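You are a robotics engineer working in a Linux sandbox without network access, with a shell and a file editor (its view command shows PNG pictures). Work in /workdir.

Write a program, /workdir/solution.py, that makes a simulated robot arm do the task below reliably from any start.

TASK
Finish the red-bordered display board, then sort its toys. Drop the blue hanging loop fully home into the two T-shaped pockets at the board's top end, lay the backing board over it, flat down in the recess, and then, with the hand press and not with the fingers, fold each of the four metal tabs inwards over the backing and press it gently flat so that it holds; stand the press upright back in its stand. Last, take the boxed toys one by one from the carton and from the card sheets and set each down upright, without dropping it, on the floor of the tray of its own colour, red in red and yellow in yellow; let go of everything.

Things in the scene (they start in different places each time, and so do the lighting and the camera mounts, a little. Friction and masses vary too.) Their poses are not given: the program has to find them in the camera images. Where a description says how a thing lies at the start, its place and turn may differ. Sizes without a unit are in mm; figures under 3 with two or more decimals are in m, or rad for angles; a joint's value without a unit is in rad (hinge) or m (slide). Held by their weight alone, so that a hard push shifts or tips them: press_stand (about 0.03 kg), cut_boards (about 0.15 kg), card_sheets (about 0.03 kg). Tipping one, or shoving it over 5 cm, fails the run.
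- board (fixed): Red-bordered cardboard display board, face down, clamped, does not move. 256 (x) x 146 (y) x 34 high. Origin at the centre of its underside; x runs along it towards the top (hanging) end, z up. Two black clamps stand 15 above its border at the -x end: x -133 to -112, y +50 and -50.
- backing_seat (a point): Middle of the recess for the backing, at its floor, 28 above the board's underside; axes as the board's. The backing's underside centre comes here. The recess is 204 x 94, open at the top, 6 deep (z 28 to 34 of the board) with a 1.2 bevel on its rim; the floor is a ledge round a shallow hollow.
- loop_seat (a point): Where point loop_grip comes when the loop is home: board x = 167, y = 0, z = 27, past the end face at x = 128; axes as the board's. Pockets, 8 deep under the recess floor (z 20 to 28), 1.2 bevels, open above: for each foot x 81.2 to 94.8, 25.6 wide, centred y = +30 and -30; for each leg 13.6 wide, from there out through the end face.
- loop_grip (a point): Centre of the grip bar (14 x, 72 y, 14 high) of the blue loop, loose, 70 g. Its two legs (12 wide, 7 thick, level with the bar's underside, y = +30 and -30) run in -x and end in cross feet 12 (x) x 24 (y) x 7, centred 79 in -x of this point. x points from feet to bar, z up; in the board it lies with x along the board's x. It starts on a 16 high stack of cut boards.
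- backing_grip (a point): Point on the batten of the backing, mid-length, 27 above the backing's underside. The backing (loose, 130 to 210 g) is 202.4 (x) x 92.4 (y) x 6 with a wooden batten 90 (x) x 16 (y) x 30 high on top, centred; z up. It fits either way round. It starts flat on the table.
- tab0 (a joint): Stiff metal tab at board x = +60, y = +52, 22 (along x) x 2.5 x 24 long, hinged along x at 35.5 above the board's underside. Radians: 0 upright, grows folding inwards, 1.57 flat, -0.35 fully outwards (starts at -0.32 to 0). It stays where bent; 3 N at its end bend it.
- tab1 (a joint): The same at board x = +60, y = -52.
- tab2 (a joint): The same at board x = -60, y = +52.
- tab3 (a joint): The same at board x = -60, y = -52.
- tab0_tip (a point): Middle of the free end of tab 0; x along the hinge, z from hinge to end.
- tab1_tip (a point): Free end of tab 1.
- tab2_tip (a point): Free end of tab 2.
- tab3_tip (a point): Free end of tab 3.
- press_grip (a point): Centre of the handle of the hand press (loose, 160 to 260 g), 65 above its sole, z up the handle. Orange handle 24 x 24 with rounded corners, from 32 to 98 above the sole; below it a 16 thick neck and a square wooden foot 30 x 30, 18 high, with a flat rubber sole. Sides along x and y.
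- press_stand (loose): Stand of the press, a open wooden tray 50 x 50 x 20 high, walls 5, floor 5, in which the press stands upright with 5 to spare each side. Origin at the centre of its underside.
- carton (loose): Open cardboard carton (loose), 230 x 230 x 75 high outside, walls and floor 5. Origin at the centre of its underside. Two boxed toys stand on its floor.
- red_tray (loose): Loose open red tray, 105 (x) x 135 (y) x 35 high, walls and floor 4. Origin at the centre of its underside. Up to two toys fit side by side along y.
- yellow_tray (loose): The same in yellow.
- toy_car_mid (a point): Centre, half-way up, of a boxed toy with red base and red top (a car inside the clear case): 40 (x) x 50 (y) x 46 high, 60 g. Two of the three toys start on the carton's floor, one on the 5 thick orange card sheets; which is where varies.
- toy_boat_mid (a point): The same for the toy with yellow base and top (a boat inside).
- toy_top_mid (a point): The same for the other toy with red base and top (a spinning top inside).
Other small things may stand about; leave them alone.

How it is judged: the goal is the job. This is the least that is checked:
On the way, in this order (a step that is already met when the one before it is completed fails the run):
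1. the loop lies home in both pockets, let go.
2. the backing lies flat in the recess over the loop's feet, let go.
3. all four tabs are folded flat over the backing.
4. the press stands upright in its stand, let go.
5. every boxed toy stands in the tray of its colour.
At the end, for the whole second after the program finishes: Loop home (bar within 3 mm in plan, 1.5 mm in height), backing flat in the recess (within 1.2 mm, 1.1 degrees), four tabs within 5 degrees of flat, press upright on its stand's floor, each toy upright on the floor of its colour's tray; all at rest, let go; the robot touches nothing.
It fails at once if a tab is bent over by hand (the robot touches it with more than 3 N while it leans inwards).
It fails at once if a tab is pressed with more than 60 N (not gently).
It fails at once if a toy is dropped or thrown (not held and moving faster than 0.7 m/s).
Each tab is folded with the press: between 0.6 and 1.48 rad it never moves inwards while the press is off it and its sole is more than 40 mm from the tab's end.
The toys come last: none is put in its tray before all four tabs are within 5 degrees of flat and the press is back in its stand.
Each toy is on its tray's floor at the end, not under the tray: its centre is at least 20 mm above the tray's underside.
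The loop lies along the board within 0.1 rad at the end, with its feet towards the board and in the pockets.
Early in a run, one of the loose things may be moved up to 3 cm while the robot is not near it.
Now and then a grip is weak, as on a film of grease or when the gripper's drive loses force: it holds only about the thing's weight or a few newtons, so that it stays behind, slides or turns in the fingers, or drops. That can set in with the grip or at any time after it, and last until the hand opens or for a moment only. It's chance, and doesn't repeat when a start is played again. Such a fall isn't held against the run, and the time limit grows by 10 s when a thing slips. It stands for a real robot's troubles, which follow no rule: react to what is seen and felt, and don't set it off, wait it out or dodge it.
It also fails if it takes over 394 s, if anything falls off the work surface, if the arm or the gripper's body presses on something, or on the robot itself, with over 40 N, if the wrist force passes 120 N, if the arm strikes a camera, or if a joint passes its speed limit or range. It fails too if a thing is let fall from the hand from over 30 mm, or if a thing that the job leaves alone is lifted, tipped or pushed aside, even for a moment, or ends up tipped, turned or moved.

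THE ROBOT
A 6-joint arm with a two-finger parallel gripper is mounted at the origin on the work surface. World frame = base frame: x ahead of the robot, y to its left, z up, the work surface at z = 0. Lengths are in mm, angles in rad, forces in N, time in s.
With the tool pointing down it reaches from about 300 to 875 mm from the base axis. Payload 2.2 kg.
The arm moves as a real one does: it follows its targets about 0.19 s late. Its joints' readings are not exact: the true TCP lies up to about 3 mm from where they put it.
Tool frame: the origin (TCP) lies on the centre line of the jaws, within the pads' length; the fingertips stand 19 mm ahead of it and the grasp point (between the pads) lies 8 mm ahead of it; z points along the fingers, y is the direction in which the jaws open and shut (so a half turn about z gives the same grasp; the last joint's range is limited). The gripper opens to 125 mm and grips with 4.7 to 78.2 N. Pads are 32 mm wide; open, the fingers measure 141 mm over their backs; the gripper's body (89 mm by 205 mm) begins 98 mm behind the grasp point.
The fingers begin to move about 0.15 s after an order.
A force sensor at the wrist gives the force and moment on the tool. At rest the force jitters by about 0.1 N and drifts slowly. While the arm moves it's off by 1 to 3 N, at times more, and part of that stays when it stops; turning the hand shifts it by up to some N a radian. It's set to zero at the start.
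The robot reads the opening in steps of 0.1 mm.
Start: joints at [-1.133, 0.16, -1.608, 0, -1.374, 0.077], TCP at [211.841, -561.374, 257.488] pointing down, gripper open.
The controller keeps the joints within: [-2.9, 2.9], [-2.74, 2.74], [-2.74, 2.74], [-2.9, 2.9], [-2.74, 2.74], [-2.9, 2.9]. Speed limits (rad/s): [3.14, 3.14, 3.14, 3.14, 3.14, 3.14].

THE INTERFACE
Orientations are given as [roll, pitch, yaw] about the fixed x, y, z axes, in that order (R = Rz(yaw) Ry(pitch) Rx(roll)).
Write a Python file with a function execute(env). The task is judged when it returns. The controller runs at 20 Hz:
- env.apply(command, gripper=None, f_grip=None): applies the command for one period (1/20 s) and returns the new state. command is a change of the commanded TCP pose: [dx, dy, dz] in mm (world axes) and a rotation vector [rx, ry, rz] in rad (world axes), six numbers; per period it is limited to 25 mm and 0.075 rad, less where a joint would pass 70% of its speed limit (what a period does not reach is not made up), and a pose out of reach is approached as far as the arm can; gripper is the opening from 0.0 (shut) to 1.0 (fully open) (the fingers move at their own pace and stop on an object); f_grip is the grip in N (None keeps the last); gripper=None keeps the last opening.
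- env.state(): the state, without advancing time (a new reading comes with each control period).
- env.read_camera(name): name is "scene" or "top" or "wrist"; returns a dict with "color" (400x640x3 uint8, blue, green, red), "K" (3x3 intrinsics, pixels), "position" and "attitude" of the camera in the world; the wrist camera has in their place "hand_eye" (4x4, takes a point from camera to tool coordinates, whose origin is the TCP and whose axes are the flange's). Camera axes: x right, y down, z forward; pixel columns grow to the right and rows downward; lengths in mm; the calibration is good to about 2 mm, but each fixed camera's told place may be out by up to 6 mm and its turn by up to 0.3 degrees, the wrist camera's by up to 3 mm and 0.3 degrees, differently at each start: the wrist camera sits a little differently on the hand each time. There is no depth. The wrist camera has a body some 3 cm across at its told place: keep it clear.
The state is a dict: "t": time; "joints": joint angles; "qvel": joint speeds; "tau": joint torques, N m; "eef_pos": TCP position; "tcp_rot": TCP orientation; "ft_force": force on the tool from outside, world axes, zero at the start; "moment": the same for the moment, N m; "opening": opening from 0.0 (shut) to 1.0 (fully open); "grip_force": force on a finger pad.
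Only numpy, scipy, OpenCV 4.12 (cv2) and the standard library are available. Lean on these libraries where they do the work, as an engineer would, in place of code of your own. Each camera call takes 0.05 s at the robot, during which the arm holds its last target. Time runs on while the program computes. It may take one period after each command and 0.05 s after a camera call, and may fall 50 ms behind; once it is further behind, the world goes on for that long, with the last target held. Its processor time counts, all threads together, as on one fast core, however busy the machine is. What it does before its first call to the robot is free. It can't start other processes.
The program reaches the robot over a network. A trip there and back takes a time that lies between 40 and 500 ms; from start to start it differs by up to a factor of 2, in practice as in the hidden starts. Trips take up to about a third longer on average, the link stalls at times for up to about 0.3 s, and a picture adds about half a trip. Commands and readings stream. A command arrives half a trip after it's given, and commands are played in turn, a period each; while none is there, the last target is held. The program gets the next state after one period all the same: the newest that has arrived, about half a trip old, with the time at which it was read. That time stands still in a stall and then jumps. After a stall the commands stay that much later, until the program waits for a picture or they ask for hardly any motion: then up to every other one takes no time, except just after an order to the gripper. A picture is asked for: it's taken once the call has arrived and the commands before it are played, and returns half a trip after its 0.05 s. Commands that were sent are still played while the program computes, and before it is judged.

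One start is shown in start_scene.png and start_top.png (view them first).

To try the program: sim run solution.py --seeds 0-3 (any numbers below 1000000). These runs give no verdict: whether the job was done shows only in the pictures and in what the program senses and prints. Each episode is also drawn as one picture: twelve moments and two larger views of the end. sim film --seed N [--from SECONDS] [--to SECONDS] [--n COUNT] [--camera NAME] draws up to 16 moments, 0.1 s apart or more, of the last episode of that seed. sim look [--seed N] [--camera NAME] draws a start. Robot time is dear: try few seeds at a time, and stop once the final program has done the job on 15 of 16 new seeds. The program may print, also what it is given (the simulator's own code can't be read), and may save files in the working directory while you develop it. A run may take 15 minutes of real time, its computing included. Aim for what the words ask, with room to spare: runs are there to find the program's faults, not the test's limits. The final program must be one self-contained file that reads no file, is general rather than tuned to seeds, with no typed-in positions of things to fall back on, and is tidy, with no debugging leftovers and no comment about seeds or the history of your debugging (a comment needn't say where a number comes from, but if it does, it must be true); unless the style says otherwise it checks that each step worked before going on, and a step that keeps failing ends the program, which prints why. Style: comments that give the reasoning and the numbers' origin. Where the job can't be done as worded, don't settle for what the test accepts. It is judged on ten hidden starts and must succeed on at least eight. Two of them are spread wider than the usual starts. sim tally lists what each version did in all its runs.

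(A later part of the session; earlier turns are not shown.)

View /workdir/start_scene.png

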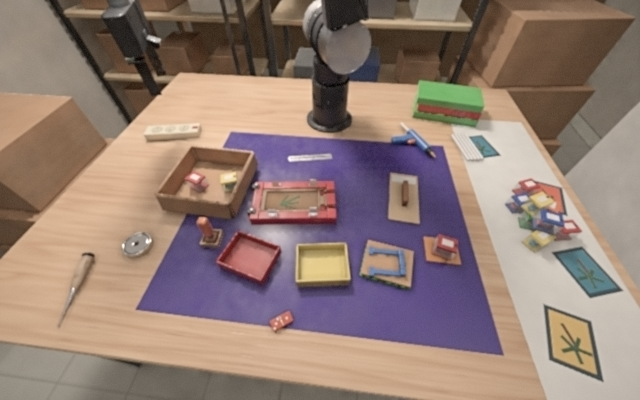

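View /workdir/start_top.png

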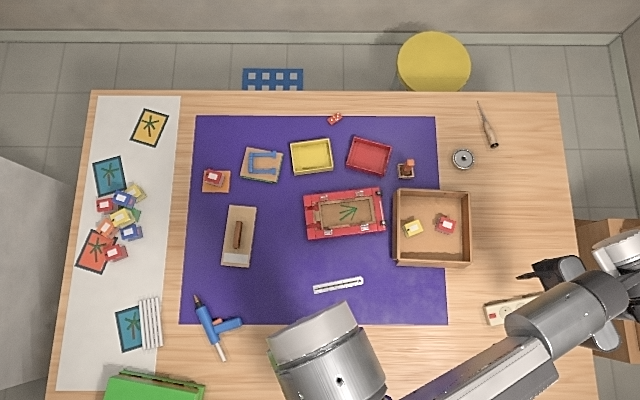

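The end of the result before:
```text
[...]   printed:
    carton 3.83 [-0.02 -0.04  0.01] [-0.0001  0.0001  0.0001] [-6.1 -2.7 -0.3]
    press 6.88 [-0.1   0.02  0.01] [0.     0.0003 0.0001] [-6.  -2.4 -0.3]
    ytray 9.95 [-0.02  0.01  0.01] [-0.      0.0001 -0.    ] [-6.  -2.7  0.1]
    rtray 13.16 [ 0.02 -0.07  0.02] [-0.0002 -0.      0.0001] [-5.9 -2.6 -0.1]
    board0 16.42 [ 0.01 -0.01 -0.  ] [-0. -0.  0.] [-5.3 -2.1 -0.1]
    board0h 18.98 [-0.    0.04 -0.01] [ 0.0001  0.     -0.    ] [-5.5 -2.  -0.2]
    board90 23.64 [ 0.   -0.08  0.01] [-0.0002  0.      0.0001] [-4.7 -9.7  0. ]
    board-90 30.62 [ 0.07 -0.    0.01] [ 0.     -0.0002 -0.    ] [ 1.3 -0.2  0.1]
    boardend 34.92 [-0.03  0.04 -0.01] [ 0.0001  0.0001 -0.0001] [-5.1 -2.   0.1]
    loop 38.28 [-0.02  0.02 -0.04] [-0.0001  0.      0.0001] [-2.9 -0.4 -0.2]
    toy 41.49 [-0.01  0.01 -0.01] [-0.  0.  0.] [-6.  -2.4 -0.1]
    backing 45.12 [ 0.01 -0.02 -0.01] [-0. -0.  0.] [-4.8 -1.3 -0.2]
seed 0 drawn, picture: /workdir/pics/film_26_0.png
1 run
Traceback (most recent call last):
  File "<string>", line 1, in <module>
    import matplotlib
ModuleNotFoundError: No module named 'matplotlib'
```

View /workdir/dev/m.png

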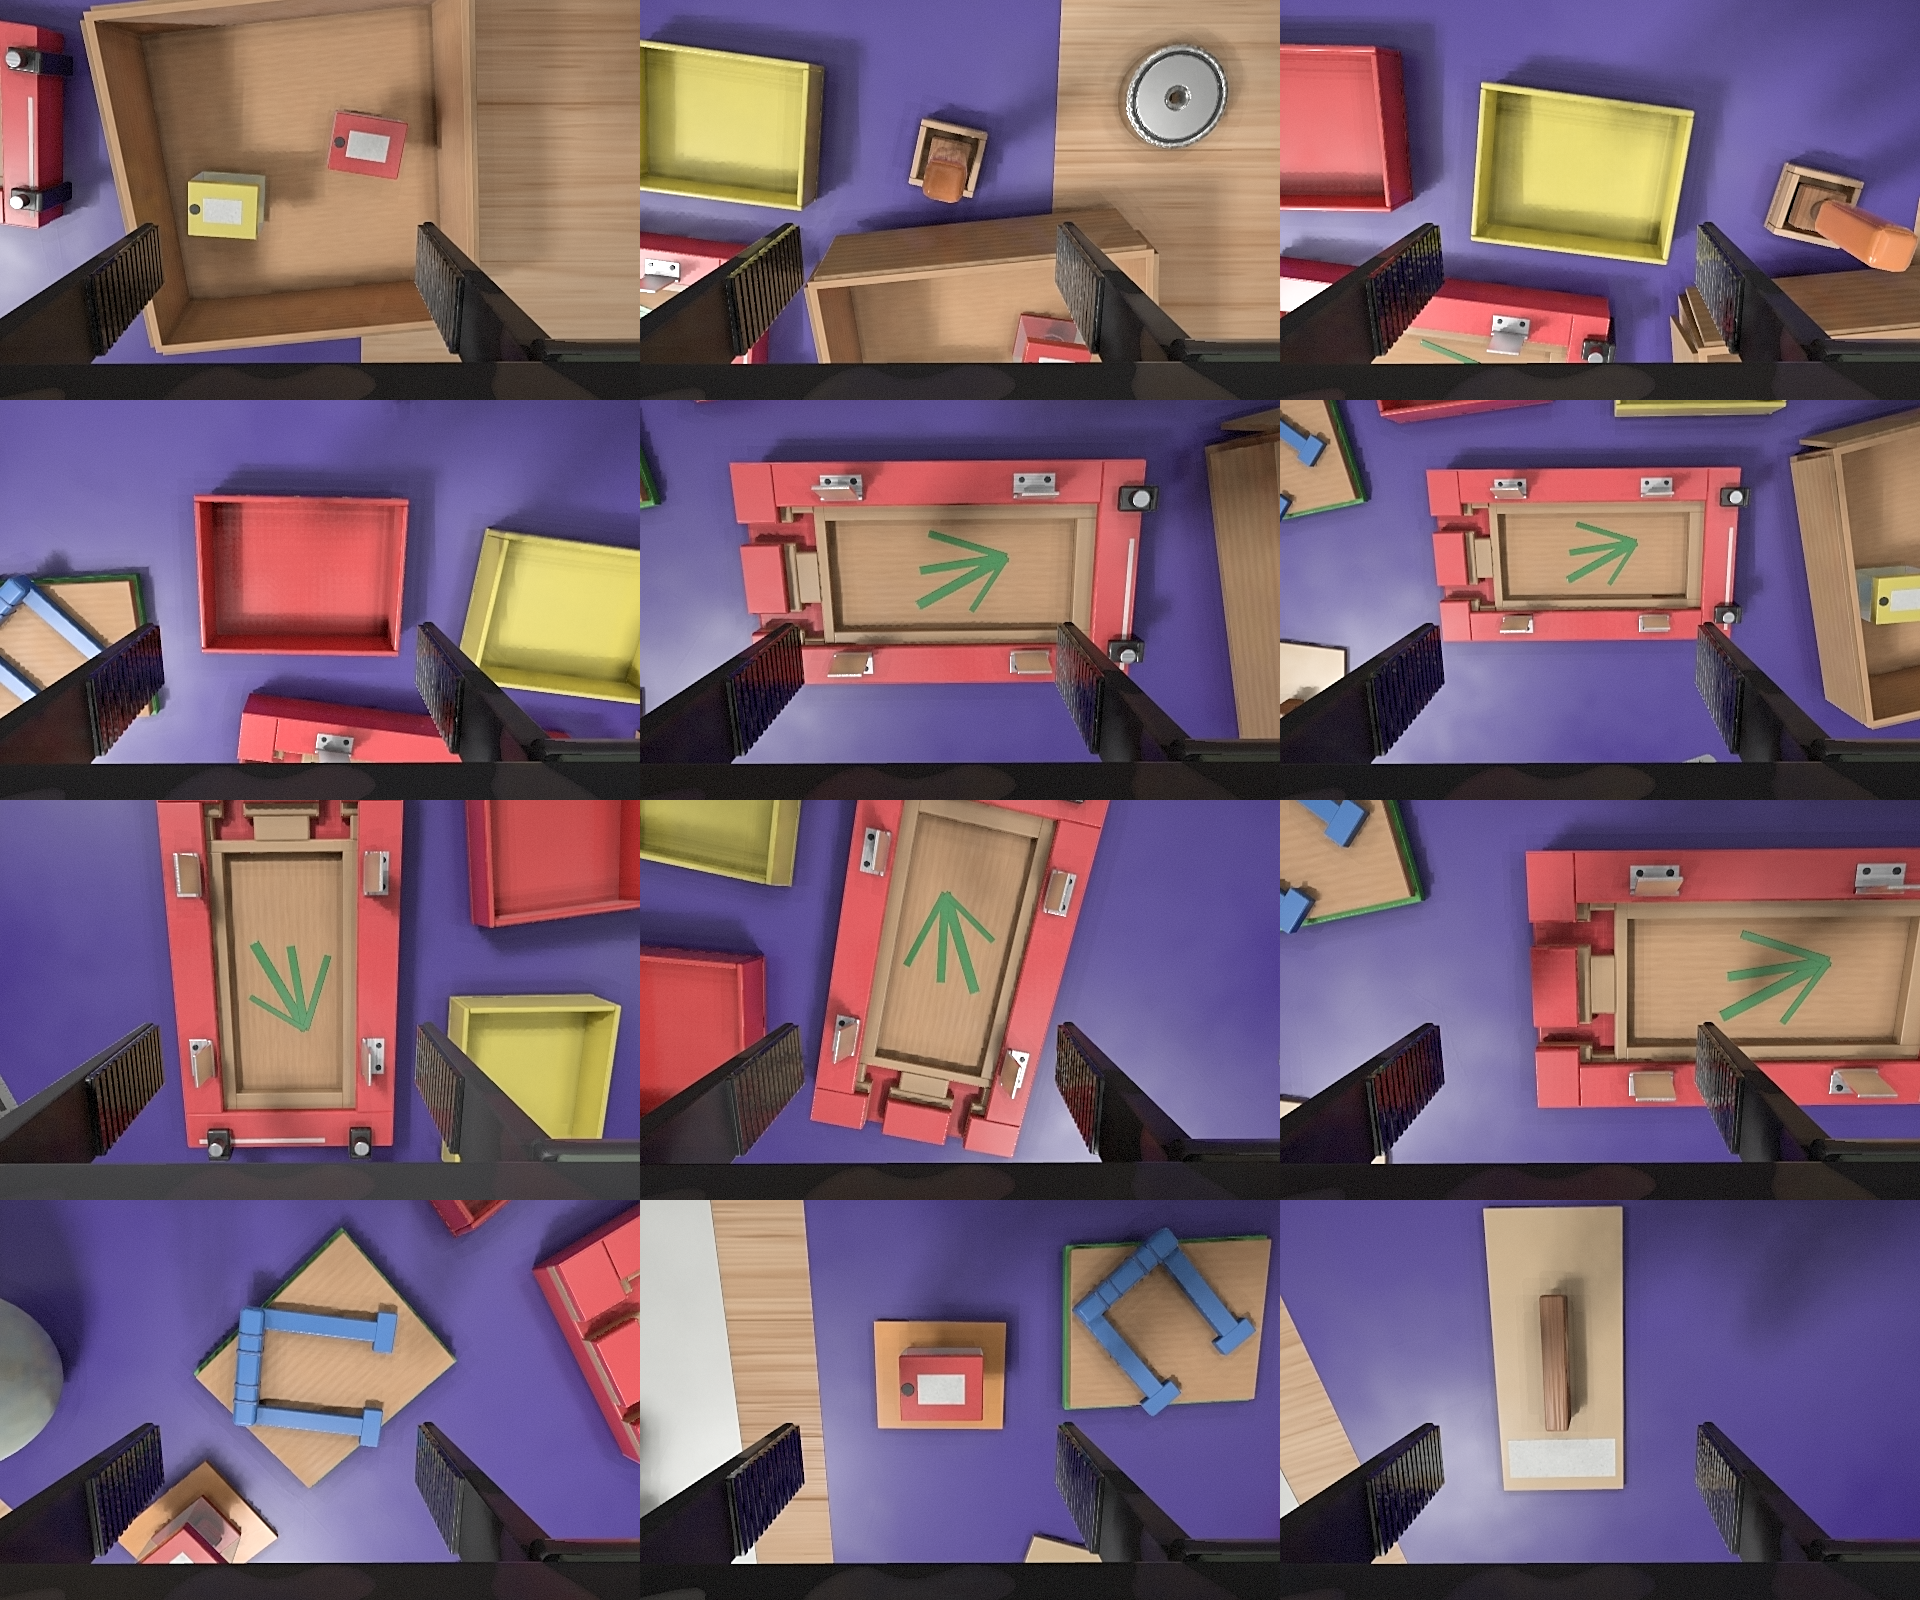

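```bash
cd /workdir; python3 -c "
import pickle,cv2,numpy as np
l,p=pickle.load(open('dev/d/p2.pkl','rb'))
def cr(i,x,y,w,h,f): return cv2.resize(p[i]['color'][y:y+h,x:x+w],None,fx=f,fy=f,interpolation=cv2.INTER_CUBIC)
cv2.imwrite('dev/m.png',np.vstack([cr(4,70,40,460,260,4),cr(8,180,40,460,280,4)]))
cv2.imwrite('dev/m1.png',np.vstack([np.hstack([cr(9,210,80,220,180,4),cr(1,200,70,220,180,4)]),np.hstack([cr(2,420,130,220,180,4),cr(10,200,80,220,180,4)])]))
for i in range(0,140,2): print(i,np.round(l[i][0],1),round(l[i][2]['t'],2),np.round(l[i][2]['eef_pos']-l[i][0],2),np.round(l[i][2]['ft_force'],1))
"
```

View /workdir/dev/m.png

View /workdir/dev/m1.png

```text
0 [ 212.2 -561.   257.3] 0.0 [-1.72  4.6  -5.48] [0. 0. 0.]
2 [ 215.3 -558.1  256.2] 0.0 [-4.8   1.74 -4.3 ] [0. 0. 0.]
4 [ 221.2 -552.7  253.9] 0.02 [-10.67  -3.68  -2.07] [ 0.1 -0.   0. ]
6 [ 229.5 -545.   250.7] 0.12 [-19.03 -11.43   1.15] [ 0.  -0.1  0. ]
8 [ 240.  -535.3  246.7] 0.22 [-29.51 -21.12   5.15] [-0.2  0.  -0. ]
10 [ 252.3 -523.9  242. ] 0.32 [-41.79 -32.51   9.87] [-0.1 -0.2  0. ]
12 [ 266.1 -511.1  236.7] 0.42 [-55.63 -45.28  15.33] [-0.8 -0.3 -0.2]
14 [ 281.1 -497.2  230.9] 0.52 [-68.5  -59.    22.36] [-0.8 -0.  -0.7]
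16 [ 297.  -482.5  224.8] 0.62 [-78.82 -71.66  29.19] [-1.5 -0.3  0.1]
18 [ 313.4 -467.3  218.5] 0.72 [-87.76 -80.49  33.09] [-2. -1. -0.]
20 [ 330.1 -451.8  212.1] 0.82 [-94.79 -87.39  36.03] [-3.1 -0.4  0.7]
22 [ 346.7 -436.4  205.8] 0.91 [-100.89  -93.32   38.64] [-1.7 -1.  -1.1]
24 [ 362.9 -421.4  199.6] 1.02 [-103.09  -95.44   39.61] [-0.4  0.2 -0.2]
26 [ 378.4 -407.1  193.6] 1.12 [-104.24  -96.6    40.18] [-3.2  0.8  0.1]
28 [ 392.8 -393.7  188.1] 1.22 [-103.34  -95.82   39.94] [-1.1  0.4 -1.3]
30 [ 405.9 -381.6  183.1] 1.31 [-101.75  -94.36   39.39] [-5.4  0.5 -0.9]
32 [ 417.3 -371.   178.7] 1.42 [-95.36 -88.46  37.01] [-4.2 -0.4 -1.7]
34 [ 426.8 -362.3  175.1] 1.52 [-88.3  -81.88  34.33] [-2.9  1.  -0.5]
36 [ 433.9 -355.6  172.3] 1.62 [-79.17 -73.32  30.95] [-4.7  0.6  0.6]
38 [ 438.4 -351.5  170.6] 1.72 [-67.7  -63.1   27.55] [-3.6  0.9 -0.1]
40 [ 440. -350.  170.] 1.82 [-54.46 -50.63  22.45] [-5.2 -0.6 -1.3]
42 [ 440. -350.  170.] 1.92 [-40.81 -37.82  17.13] [-3.7 -1.5  0.4]
44 [ 440. -350.  170.] 2.02 [-28.63 -26.38  12.4 ] [-5.1 -1.9 -0. ]
46 [ 440. -350.  170.] 2.12 [-18.27 -16.63   8.35] [-6.1 -2.   0.8]
48 [ 440. -350.  170.] 2.22 [-10.24  -9.07   4.73] [-6.6 -2.8  0.2]
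50 [ 440. -350.  170.] 2.32 [-5.13 -3.59  1.61] [-5.8 -1.   0.9]
52 [ 440. -350.  170.] 2.42 [-2.51 -0.94  0.01] [-5.6 -2.1 -0.4]
54 [ 440. -350.  170.] 2.52 [-1.67 -0.16 -0.56] [-6.  -2.7 -0.4]
56 [ 440. -350.  170.] 2.62 [-1.08 -0.2  -0.37] [-5.8 -2.6 -0.3]
58 [ 440. -350.  170.] 2.72 [-0.62 -0.32 -0.09] [-5.8 -2.3 -0.4]
60 [ 440. -350.  170.] 2.82 [-0.43 -0.27 -0.04] [-5.8 -2.7 -0.3]
62 [ 440. -350.  170.] 2.92 [-0.29 -0.19 -0.03] [-5.8 -2.5 -0.3]
64 [ 440. -350.  170.] 3.02 [-0.16 -0.13 -0.01] [-6.  -2.9  0. ]
66 [ 441.1 -349.7  169.9] 3.88 [-1.14 -0.29  0.08] [-5.8 -2.7 -0.3]
68 [ 449.4 -347.9  169.4] 3.98 [-9.45 -2.14  0.55] [-5.7 -2.7 -0.2]
70 [ 464.3 -344.6  168.6] 4.08 [-24.34  -5.47   1.44] [-5.9 -2.6 -0.2]
72 [ 484.1 -340.1  167.4] 4.17 [-44.09  -9.89   2.6 ] [-5.9 -2.5 -0.2]
74 [ 506.9 -335.   166.1] 4.28 [-66.93 -14.99   3.94] [-5.8 -2.6 -0.1]
76 [ 531.1 -329.6  164.6] 4.38 [-91.09 -20.39   5.37] [-5.8 -2.6 -0.2]
78 [ 554.8 -324.3  163.2] 4.47 [-113.78  -25.54    6.75] [-6.4 -2.2 -0.5]
80 [ 576.3 -319.5  162. ] 4.58 [-129.43  -29.34    7.87] [-7.  -2.6 -0.6]
82 [ 593.8 -315.6  161. ] 4.67 [-136.1   -31.18    8.29] [-6.8 -4.1 -0.7]
84 [ 605.7 -313.   160.3] 4.78 [-129.4   -29.88    7.74] [-7.5 -3.9  0.3]
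86 [ 610. -312.  160.] 4.88 [-113.01  -26.13    6.5 ] [-6.3 -3.8 -0.2]
88 [ 610. -312.  160.] 4.97 [-90.08 -20.91   4.86] [-5.8 -3.6 -0.1]
90 [ 610. -312.  160.] 5.08 [-66.67 -15.5    3.1 ] [-5.9 -3.6 -2. ]
92 [ 610. -312.  160.] 5.17 [-44.5  -10.29   1.34] [-6.  -5.  -1.4]
94 [ 610. -312.  160.] 5.28 [-25.36  -5.68  -0.32] [-5.3 -3.6 -0.5]
96 [ 610. -312.  160.] 5.38 [-11.    -2.12  -1.68] [-5.  -2.  -0.1]
98 [ 610. -312.  160.] 5.47 [-3.77 -0.04 -2.16] [-5.4 -2.2 -0.3]
100 [ 610. -312.  160.] 5.58 [-1.46  0.05 -1.18] [-6.  -2.5 -0. ]
102 [ 610. -312.  160.] 5.67 [-0.68 -0.26 -0.13] [-5.6 -2.6  0.2]
104 [ 610. -312.  160.] 5.78 [-0.45 -0.33  0.19] [-5.9 -2.7  0. ]
106 [ 610. -312.  160.] 5.88 [-0.35 -0.41  0.28] [-5.8 -2.8 -0. ]
108 [ 610. -312.  160.] 5.97 [-0.31 -0.4   0.14] [-5.9 -2.6 -0.1]
110 [ 610. -312.  160.] 6.08 [-0.17 -0.23  0.06] [-6.  -2.4 -0.2]
112 [ 610.2 -310.9  159.8] 6.93 [-0.3  -1.05  0.21] [-5.9 -2.4 -0.2]
114 [ 611.8 -303.   158.3] 7.03 [-1.88 -8.96  1.66] [-5.9 -2.6 -0.4]
116 [ 614.6 -288.8  155.7] 7.13 [ -4.68 -23.16   4.3 ] [-6.1 -2.4 -0.4]
118 [ 618.3 -270.   152.2] 7.23 [ -8.4  -41.99   7.78] [-6.  -2.4 -0.3]
120 [ 622.6 -248.2  148.2] 7.33 [-12.7  -63.74  11.82] [-6.1 -2.3 -0.4]
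122 [ 627.1 -225.2  143.9] 7.43 [-17.23 -86.75  16.08] [-6.  -2.4 -0.3]
124 [ 631.6 -202.6  139.7] 7.53 [ -21.47 -108.85   20.24] [-6.1 -2.8 -0.3]
126 [ 635.7 -182.1  135.9] 7.63 [ -24.21 -124.23   23.24] [-6.6 -3.6 -0.2]
128 [ 639.  -165.4  132.9] 7.72 [ -25.64 -130.65   24.06] [-7.1 -2.7 -0.9]
130 [ 641.2 -154.1  130.8] 7.83 [ -24.31 -124.06   22.96] [-5.8 -2.3  0.1]
132 [ 642. -150.  130.] 7.93 [ -20.96 -107.94   20.23] [-6.4 -0.5  1.3]
134 [ 642. -150.  130.] 8.03 [-16.52 -85.67  16.26] [-6.1 -3.5 -0.8]
136 [ 642. -150.  130.] 8.13 [-12.08 -63.1   12.21] [-6.7 -3.  -0.2]
138 [ 642. -150.  130.] 8.23 [ -7.96 -41.69   8.31] [-6.1 -2.   0.9]
```

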